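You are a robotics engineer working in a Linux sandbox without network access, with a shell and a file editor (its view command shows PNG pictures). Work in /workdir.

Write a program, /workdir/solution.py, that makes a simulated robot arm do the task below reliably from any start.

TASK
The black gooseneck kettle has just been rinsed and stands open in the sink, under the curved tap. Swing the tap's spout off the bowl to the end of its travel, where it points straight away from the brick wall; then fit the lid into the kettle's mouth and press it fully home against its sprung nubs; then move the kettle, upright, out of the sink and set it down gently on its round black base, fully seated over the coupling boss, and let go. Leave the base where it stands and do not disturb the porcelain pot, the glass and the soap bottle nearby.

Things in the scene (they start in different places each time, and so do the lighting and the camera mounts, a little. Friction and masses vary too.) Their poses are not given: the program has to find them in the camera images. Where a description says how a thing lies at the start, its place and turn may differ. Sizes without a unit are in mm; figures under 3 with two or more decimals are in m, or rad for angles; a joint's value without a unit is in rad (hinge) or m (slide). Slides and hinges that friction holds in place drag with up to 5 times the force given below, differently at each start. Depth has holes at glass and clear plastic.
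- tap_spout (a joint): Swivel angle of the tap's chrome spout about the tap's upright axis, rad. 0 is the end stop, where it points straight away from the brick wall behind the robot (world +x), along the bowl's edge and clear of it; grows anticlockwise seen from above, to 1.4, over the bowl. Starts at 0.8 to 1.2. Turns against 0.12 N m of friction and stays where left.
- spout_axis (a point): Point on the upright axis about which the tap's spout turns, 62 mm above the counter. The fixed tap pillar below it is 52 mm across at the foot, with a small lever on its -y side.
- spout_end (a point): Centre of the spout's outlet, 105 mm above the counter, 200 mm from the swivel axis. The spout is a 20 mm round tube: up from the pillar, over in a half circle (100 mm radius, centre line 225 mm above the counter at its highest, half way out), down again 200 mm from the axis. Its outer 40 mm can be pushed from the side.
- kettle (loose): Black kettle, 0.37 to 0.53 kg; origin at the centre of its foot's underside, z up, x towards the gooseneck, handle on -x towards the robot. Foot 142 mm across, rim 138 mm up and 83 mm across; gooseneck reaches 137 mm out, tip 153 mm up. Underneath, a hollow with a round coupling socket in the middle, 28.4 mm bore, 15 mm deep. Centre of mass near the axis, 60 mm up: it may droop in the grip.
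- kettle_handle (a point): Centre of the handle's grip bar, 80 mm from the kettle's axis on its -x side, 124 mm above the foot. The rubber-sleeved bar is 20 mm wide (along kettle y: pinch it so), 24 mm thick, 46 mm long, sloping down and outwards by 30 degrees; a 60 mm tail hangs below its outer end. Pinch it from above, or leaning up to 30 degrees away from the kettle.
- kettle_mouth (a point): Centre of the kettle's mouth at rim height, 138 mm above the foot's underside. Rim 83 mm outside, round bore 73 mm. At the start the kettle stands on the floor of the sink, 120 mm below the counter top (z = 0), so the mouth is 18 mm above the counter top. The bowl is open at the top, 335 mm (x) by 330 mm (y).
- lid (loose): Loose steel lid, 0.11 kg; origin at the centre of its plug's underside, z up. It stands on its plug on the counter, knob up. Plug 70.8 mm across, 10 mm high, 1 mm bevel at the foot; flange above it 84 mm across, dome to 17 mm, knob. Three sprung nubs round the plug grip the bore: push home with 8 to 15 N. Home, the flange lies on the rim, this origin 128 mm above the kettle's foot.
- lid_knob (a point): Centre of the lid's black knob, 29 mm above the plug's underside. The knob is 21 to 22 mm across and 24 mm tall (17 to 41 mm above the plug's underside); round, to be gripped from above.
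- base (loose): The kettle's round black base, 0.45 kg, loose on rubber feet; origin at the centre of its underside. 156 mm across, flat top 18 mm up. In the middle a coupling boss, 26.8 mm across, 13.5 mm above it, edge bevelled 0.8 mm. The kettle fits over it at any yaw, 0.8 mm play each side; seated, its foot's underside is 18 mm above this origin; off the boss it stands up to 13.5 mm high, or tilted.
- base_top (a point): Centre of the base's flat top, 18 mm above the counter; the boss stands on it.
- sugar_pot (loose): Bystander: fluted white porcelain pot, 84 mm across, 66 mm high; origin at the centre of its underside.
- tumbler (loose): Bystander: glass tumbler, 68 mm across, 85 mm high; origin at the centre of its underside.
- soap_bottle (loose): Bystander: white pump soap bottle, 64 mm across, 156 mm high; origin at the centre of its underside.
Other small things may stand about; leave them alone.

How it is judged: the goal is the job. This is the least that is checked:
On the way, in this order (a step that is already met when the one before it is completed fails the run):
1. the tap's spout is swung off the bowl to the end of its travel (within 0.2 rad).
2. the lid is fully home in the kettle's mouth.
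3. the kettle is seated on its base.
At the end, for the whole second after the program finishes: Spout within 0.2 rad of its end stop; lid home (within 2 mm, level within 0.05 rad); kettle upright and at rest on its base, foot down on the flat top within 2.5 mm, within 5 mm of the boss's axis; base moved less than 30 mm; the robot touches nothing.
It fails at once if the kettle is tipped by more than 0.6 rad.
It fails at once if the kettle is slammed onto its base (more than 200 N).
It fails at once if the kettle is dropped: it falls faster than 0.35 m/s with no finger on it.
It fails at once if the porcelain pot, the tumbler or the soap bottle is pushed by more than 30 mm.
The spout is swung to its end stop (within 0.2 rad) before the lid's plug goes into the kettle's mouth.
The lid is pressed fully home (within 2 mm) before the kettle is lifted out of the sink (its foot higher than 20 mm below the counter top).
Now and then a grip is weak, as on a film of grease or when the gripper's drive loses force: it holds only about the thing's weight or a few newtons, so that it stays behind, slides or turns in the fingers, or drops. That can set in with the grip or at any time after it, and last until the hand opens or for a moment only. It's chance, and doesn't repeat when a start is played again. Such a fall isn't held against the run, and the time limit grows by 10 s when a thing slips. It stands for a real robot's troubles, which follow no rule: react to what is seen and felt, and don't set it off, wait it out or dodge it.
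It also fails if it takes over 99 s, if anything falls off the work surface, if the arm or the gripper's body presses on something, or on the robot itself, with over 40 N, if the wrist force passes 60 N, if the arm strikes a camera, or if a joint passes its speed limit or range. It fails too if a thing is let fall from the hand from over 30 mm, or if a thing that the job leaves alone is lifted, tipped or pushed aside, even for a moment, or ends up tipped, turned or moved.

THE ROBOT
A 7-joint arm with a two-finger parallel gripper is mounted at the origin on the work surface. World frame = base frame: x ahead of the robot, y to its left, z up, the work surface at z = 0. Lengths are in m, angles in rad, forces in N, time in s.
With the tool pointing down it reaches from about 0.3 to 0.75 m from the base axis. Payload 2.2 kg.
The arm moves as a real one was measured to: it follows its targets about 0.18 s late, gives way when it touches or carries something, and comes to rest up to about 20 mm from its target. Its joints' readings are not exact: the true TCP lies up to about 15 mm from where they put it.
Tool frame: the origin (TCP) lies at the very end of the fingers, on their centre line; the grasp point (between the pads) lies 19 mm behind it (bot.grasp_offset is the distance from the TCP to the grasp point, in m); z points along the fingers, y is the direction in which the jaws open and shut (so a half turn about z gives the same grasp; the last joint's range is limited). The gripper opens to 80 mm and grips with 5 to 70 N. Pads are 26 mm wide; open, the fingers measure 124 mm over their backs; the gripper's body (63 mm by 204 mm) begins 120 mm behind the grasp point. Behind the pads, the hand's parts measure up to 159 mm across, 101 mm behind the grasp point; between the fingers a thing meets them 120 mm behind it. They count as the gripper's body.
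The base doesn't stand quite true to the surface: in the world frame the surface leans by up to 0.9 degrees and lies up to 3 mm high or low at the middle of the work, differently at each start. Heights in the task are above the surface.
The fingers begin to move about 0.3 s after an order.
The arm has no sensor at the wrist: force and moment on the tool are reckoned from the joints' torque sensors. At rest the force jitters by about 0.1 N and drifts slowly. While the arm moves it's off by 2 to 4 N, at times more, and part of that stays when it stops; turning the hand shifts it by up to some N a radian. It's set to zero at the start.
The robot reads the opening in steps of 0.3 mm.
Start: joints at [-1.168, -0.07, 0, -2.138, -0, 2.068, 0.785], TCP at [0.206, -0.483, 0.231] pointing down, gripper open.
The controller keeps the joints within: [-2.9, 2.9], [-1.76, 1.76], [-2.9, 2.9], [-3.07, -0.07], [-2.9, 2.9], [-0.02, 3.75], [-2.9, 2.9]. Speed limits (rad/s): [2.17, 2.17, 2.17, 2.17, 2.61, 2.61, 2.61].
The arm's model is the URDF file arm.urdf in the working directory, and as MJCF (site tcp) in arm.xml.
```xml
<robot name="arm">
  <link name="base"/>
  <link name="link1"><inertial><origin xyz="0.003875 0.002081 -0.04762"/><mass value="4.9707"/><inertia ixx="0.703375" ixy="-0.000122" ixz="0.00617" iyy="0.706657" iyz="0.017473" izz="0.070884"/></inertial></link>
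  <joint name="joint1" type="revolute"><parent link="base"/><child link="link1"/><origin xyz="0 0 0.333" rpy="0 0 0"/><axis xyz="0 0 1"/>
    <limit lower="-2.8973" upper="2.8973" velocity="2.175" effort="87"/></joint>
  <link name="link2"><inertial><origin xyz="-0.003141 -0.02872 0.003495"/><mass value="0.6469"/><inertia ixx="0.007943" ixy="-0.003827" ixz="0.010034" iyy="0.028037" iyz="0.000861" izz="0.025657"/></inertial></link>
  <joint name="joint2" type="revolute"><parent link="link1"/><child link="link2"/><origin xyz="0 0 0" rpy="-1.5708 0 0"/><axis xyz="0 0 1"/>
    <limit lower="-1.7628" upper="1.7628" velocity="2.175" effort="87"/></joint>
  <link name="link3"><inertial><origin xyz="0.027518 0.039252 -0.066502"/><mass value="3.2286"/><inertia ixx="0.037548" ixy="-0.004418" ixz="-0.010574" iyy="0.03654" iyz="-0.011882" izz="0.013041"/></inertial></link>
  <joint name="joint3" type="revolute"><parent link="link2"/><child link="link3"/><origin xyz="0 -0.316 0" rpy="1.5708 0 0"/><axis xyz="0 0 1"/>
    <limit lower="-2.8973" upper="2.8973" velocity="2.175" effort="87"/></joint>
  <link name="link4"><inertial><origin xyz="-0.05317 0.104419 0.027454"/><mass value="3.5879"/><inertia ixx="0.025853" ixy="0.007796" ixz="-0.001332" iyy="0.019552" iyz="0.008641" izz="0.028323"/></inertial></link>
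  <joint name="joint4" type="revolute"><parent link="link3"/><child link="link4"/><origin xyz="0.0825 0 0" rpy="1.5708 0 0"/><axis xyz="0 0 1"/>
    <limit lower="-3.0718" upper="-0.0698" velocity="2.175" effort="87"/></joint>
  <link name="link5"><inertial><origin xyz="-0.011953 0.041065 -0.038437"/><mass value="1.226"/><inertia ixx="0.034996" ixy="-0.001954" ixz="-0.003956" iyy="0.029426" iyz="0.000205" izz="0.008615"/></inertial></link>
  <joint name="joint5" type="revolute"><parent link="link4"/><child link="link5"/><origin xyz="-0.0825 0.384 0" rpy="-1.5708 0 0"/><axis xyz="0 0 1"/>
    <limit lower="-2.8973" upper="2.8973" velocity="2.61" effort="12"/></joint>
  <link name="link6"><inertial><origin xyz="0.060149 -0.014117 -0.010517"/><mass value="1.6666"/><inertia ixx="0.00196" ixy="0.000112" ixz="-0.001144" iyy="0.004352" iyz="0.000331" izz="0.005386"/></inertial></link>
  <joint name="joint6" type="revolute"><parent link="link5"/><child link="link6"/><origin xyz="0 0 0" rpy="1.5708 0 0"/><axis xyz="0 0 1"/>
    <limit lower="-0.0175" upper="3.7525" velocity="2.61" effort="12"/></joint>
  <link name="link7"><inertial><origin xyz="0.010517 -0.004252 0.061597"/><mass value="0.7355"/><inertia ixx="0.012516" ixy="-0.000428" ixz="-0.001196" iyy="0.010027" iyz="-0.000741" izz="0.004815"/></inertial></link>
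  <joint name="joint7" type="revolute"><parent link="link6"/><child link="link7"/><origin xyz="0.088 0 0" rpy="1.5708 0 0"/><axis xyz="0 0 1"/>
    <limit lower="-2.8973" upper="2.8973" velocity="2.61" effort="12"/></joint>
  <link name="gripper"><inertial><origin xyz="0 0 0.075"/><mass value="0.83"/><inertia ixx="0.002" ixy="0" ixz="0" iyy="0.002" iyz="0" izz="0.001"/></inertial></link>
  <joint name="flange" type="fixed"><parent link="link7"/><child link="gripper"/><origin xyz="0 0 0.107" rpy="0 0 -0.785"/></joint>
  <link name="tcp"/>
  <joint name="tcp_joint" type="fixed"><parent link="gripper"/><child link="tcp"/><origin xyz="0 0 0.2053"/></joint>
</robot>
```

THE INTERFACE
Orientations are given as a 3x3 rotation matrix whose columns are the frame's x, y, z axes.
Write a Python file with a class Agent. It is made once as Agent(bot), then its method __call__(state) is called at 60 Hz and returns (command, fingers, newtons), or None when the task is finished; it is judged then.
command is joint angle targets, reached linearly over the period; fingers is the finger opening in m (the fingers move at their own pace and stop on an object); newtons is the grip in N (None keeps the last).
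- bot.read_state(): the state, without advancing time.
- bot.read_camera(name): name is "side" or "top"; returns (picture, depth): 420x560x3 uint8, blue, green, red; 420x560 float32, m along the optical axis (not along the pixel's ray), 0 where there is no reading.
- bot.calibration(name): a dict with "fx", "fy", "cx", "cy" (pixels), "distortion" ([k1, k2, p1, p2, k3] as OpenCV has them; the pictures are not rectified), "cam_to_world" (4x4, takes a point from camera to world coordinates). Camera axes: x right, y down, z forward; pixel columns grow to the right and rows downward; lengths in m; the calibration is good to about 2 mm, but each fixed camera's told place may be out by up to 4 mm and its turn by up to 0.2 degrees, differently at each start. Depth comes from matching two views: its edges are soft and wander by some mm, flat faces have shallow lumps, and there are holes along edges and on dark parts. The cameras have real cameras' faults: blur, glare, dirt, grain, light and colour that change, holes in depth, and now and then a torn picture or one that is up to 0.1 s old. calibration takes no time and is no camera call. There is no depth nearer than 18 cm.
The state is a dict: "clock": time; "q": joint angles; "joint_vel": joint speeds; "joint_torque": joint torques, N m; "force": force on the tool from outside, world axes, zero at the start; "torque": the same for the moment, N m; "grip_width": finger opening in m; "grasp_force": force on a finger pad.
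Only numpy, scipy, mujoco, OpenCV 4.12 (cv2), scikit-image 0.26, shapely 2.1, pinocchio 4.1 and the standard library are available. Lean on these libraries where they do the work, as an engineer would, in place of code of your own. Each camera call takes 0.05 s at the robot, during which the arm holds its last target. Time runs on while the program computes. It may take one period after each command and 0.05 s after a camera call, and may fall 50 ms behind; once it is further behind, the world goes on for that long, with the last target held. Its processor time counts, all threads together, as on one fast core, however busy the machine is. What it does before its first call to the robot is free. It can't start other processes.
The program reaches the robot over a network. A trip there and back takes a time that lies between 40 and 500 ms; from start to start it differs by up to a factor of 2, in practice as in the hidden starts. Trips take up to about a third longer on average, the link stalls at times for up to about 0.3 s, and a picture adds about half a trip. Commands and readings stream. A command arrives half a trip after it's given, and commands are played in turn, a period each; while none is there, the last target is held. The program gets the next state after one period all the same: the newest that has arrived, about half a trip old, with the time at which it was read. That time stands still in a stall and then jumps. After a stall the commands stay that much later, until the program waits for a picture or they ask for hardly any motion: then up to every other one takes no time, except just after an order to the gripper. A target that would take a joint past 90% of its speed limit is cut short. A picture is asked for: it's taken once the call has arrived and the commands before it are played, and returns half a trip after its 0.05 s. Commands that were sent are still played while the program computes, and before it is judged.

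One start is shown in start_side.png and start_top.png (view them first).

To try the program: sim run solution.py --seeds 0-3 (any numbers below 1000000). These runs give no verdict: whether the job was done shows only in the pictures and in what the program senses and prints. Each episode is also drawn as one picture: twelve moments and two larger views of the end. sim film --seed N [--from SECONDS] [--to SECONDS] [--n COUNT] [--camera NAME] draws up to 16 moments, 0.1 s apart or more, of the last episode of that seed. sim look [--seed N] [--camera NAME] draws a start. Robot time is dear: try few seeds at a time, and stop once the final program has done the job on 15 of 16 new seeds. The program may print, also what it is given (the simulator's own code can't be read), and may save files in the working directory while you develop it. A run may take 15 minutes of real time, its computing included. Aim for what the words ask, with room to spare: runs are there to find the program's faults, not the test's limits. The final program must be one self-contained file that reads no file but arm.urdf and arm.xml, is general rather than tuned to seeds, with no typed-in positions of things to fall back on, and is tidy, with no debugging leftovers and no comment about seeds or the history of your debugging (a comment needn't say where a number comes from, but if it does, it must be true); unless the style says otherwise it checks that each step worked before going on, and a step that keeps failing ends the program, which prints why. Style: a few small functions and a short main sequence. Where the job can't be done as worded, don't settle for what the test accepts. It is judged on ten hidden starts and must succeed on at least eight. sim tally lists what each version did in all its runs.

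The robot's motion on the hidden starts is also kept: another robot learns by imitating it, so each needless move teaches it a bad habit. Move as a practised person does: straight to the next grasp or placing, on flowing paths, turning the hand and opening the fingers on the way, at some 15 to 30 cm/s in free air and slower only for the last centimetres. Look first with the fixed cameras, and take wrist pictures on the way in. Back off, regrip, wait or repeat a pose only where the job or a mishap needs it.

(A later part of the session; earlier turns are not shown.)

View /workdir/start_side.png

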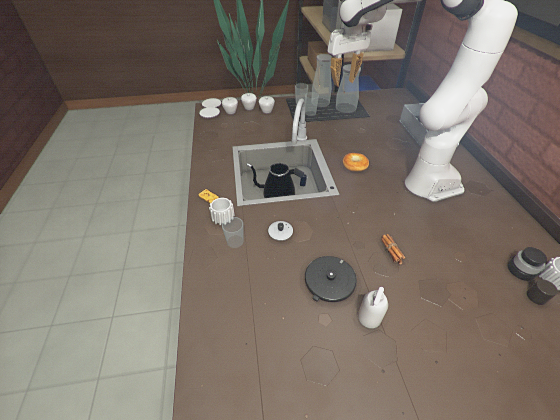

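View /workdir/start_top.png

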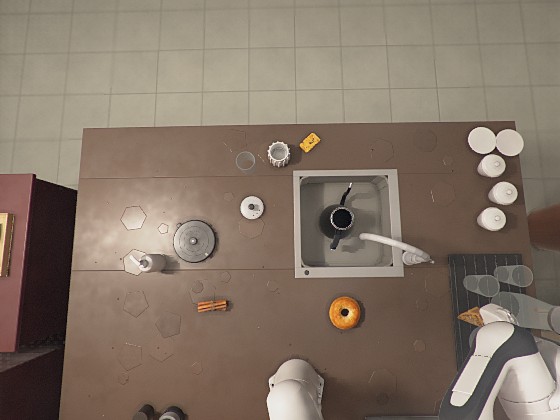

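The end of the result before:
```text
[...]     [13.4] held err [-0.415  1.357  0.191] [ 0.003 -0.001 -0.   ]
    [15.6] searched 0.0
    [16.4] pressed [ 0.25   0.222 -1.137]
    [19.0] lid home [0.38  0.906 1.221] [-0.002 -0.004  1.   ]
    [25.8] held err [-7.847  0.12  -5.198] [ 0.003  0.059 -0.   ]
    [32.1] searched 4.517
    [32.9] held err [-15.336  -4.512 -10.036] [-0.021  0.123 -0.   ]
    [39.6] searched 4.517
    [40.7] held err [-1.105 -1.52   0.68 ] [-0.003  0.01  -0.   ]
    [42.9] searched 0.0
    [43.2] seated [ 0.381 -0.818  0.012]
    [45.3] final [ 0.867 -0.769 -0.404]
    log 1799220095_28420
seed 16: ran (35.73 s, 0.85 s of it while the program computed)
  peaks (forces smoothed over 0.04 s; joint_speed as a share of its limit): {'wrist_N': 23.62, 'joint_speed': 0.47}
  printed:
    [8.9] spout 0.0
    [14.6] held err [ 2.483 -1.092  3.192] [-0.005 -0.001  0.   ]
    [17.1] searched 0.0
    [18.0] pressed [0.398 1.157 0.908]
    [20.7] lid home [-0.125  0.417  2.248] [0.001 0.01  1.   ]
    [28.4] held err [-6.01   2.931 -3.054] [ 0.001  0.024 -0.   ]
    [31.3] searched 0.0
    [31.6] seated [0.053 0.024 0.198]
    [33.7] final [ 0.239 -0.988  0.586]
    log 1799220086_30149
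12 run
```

```bash
cd /workdir; python dev/show.py 24312 30 60
```

View /tmp/b.png

View /tmp/a.png

```text
9.1 ['warm'] [-2.0291  1.6629 -3.8044] 0.44
15.5 ['blue'] [0.3759 1.6907 0.1294] 0.84
18.7 ['warm'] [ 0.2214 -0.2068  0.5126] 0.43
24.3 ['blue'] [-0.8761  3.1932  0.8196] 0.71
30.3 ['blue'] [0.1456 0.7682 1.7973] 0.78
30.3 ['warm'] [-1.2461  5.8002  2.2635] 0.51
37.3 ['blue'] [-0.3495 -0.06   -3.8609] 0.65
37.3 ['blue', 'dark'] [-0.5244  0.1988  0.0185] 0.5
45.1 ['blue'] [ 0.2402 -0.7248 -0.8108] 0.7
45.1 ['blue', 'dark'] [-0.0575  0.128   0.2435] 0.48
52.8 ['blue'] [-0.1305  0.2377 -0.0759] 0.7
52.8 ['blue', 'dark'] [-0.0124  0.0628  0.2645] 0.49
61.2 ['blue'] [ 0.0829 -4.2103  7.9924] 0.61
61.2 ['blue', 'dark'] [-0.1694  1.4998 -2.2559] 0.45
63.1 ['warm'] [-0.7376 -0.8077 -1.1366] 0.46
67.3 ['blue'] [-0.1294  0.6944 -6.4441] 0.68
67.3 ['blue', 'dark'] [-0.3487  0.7984  0.1793] 0.52
75.6 ['blue'] [-0.0846 -0.2233  0.609 ] 0.76
```

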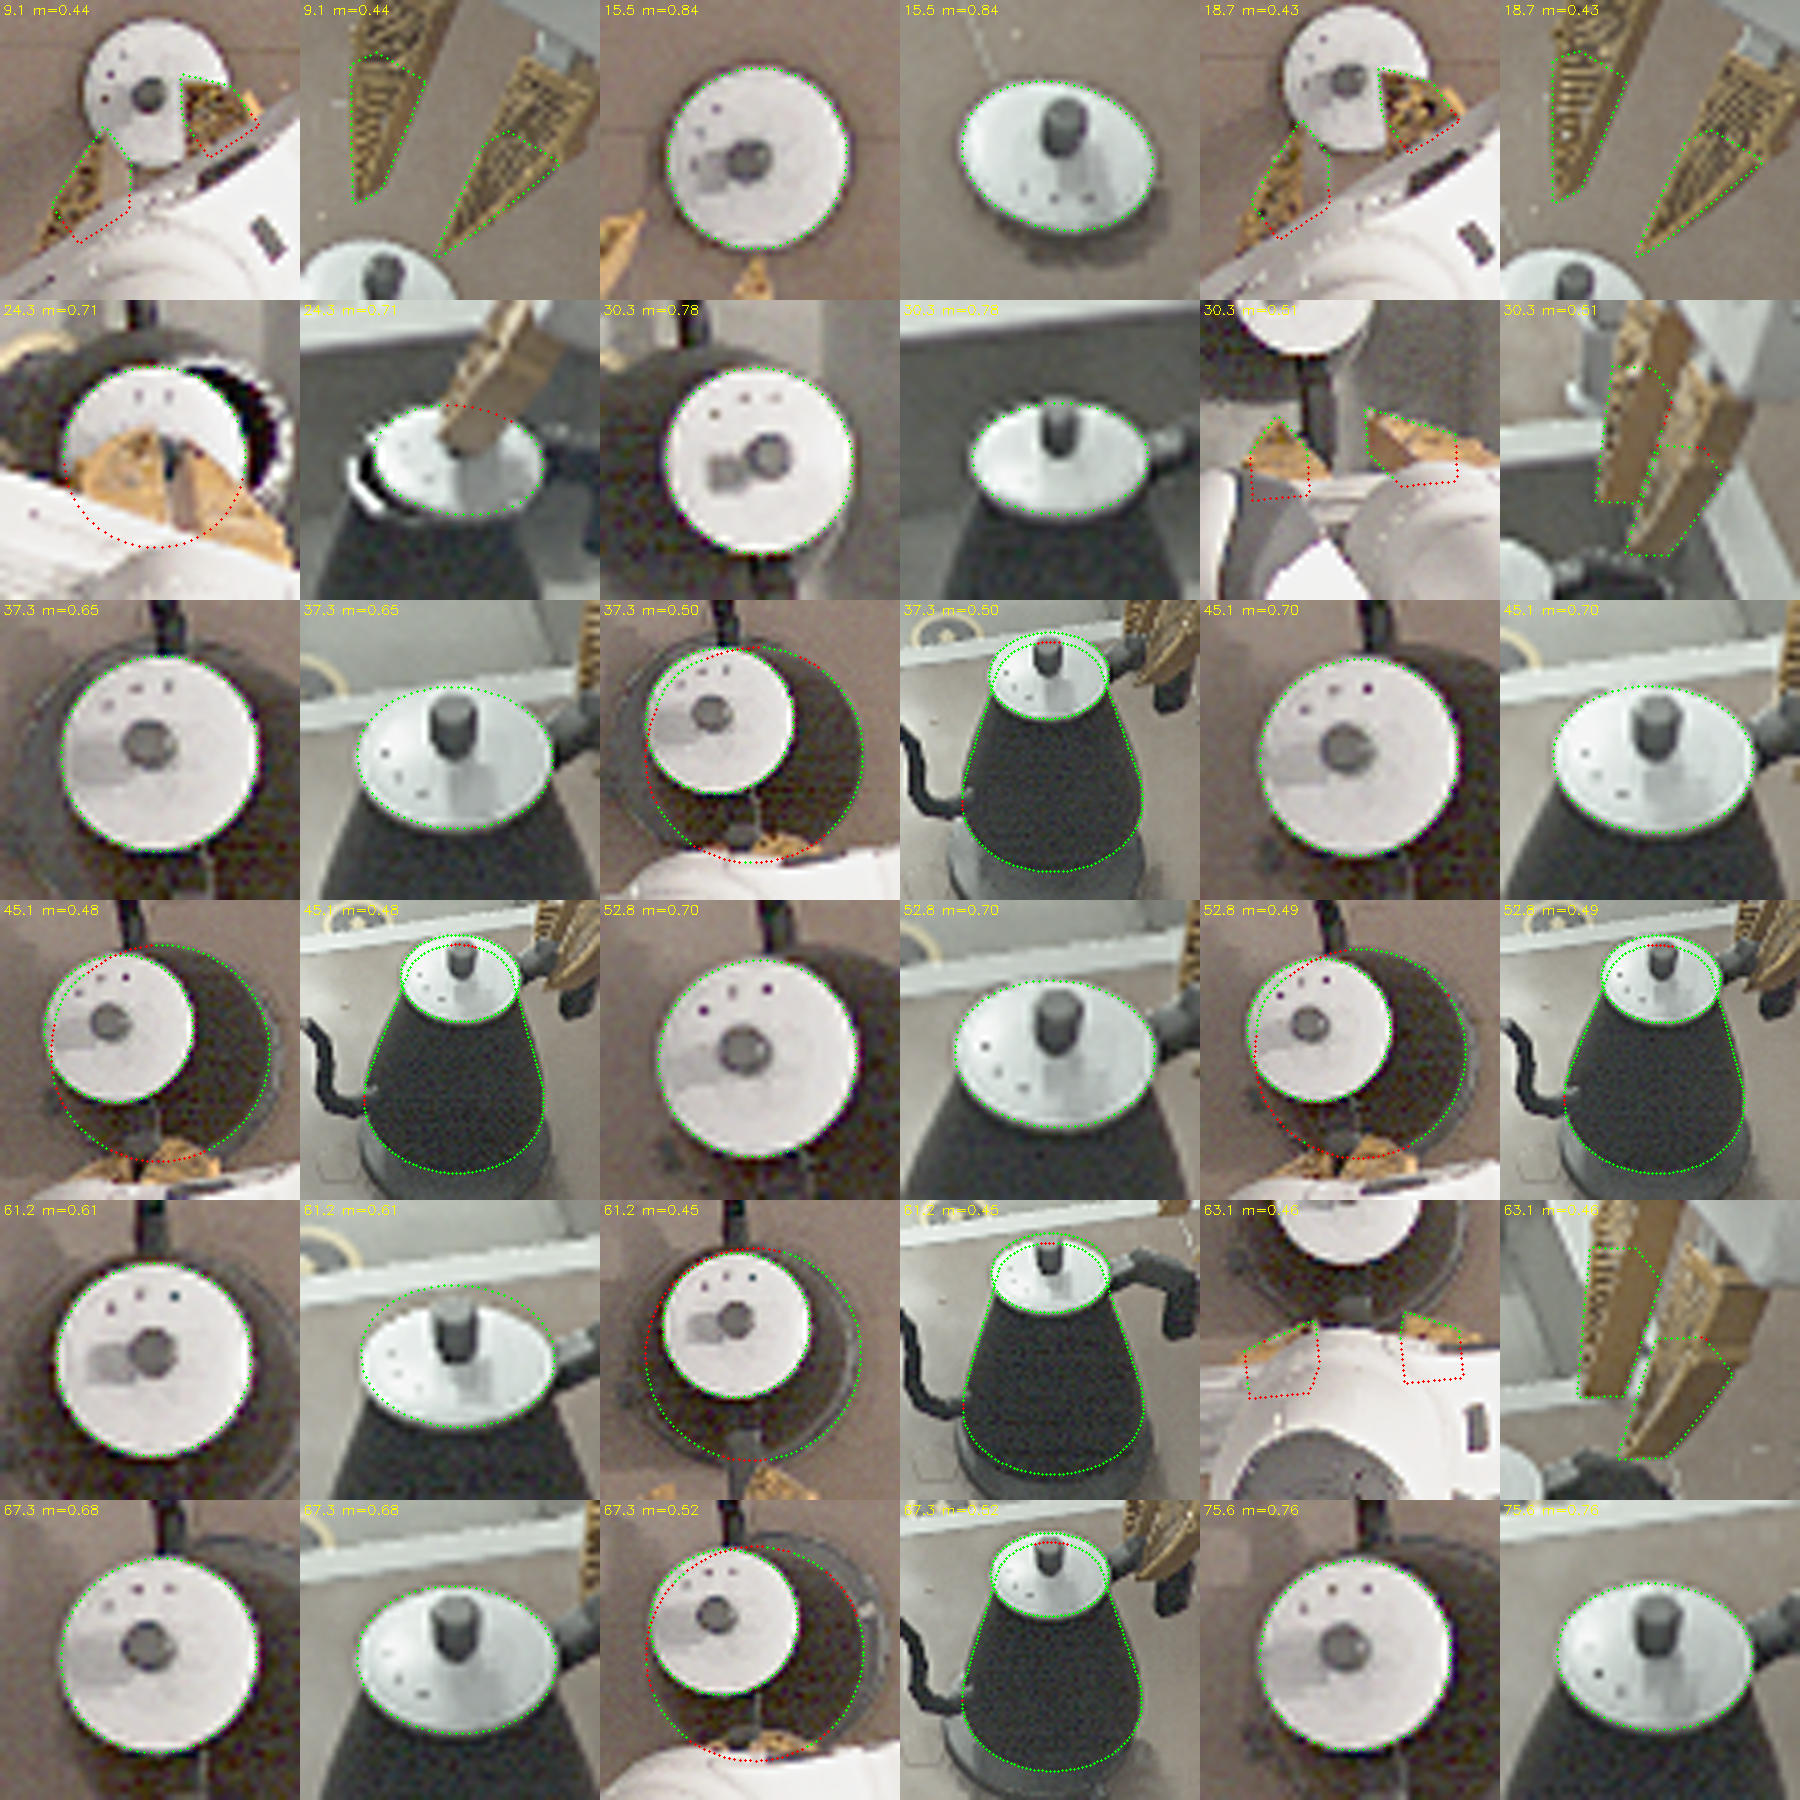

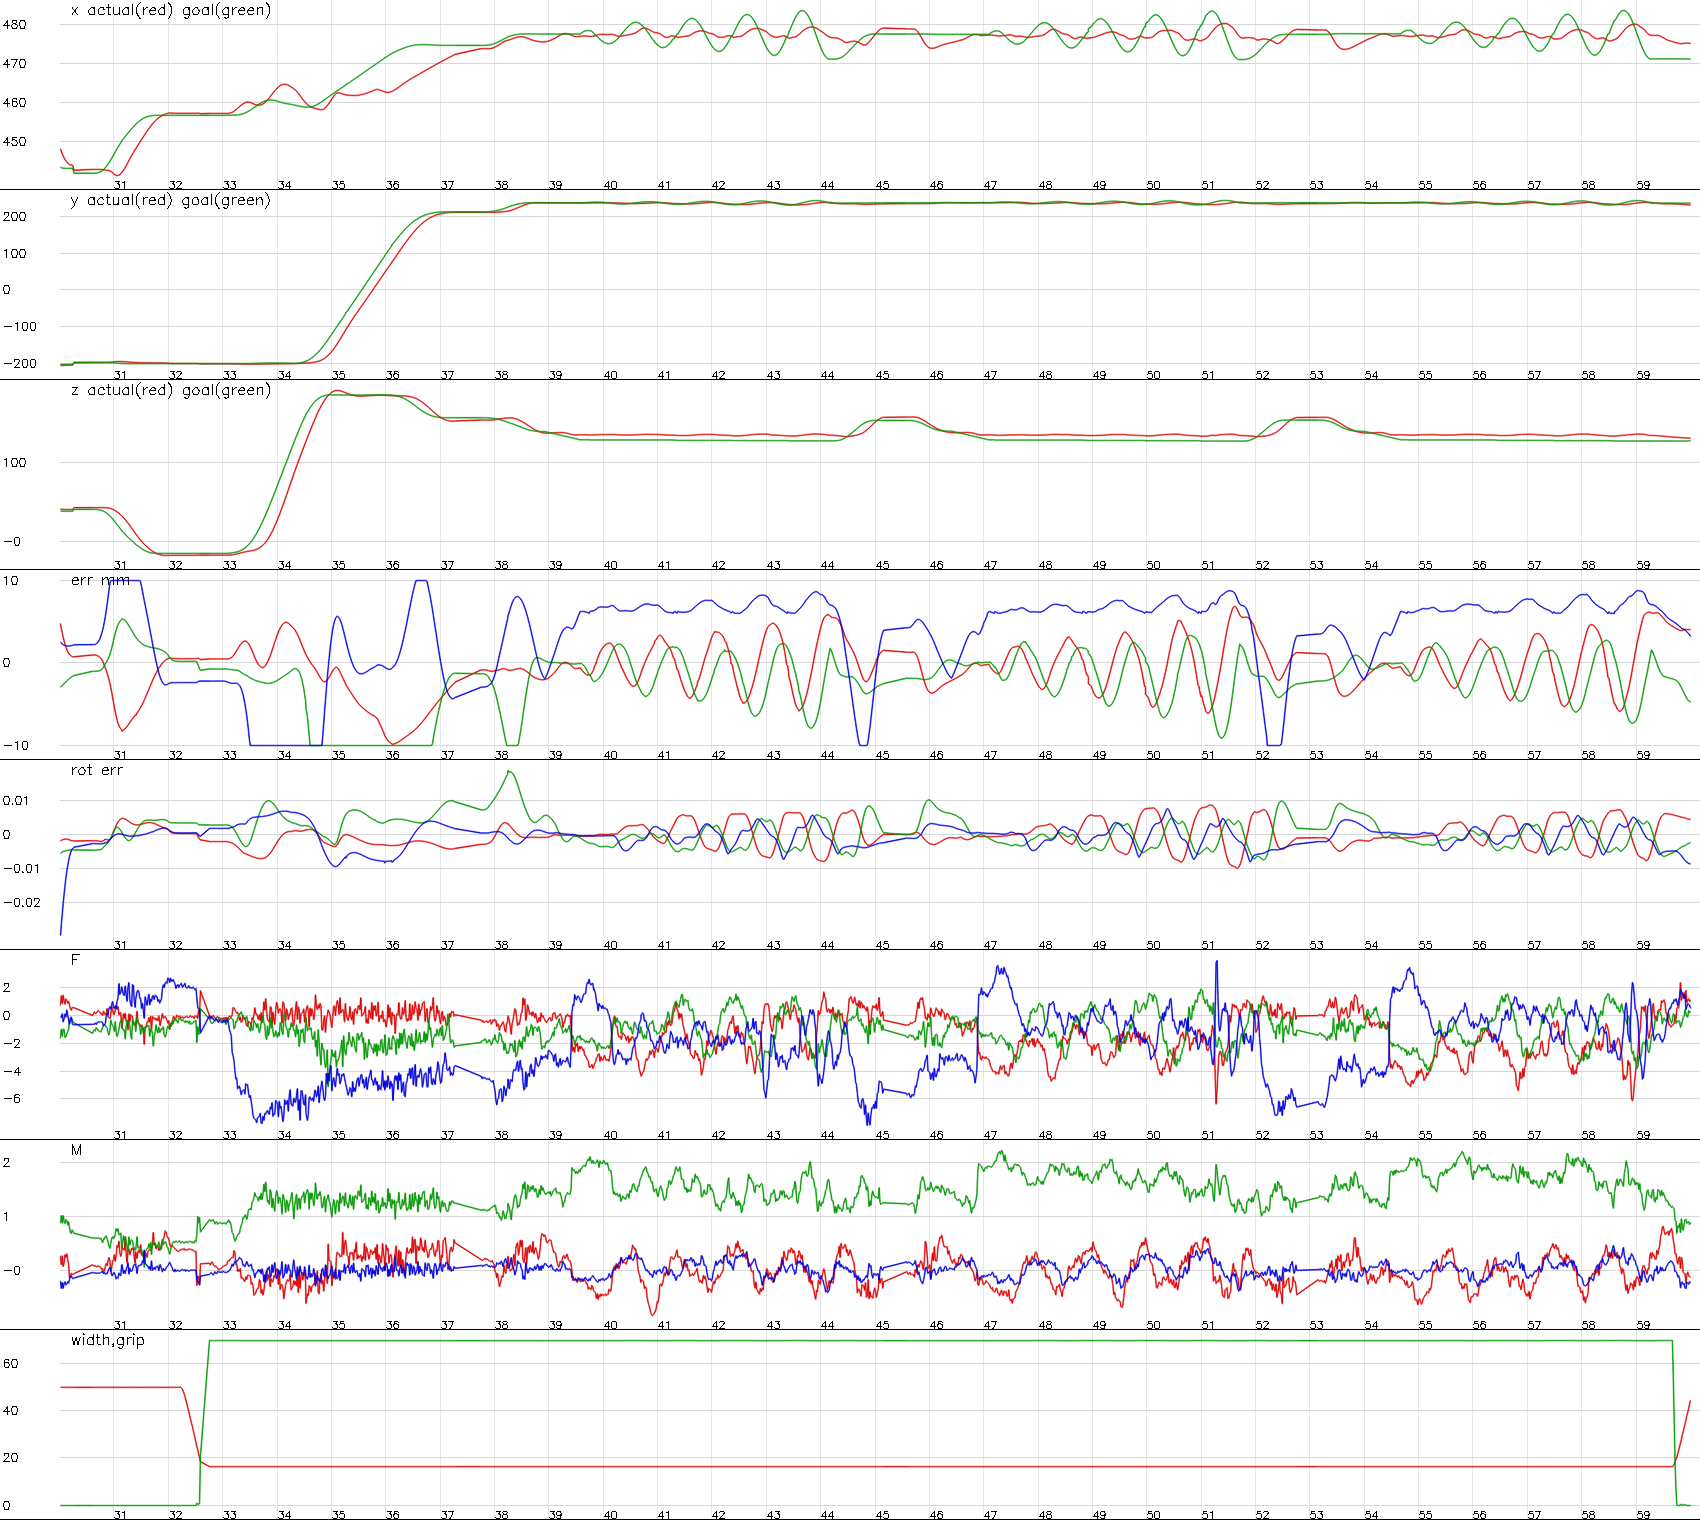

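```bash
cd /workdir; python dev/show.py 28420 19 45; cp /tmp/a.png /tmp/a15.png; cp /tmp/b.png /tmp/b15.png; python dev/show.py 18920 8 24 >/dev/null; sim film --seed 5 --from 10 --to 13 --n 8
```

View /tmp/a15.png

View /tmp/b15.png

View /tmp/a.png

```text
8.6 ['warm'] [-2.7962 -0.9198  2.8858] 0.41
13.4 ['blue'] [-0.4148  1.3568  0.191 ] 0.67
19.0 ['blue'] [0.3802 0.9061 1.2209] 0.75
19.0 ['warm'] [ 0.9373  3.9894 -0.941 ] 0.44
25.8 ['blue'] [ 0.5585 -0.2974 -5.7331] 0.67
25.8 ['blue', 'dark'] [-0.8111  0.0219  0.2406] 0.56
32.9 ['blue'] [  1.7736  -1.4068 -11.9295] 0.56
32.9 ['blue', 'dark'] [-1.4022 -0.4613  0.6972] 0.54
40.7 ['blue'] [ 0.3105 -1.1333  0.3512] 0.68
40.7 ['blue', 'dark'] [-0.1829 -0.0176  0.3063] 0.49
45.3 ['blue'] [ 0.8667 -0.7685 -0.4044] 0.76
picture: /workdir/pics/part_0_5.png
```

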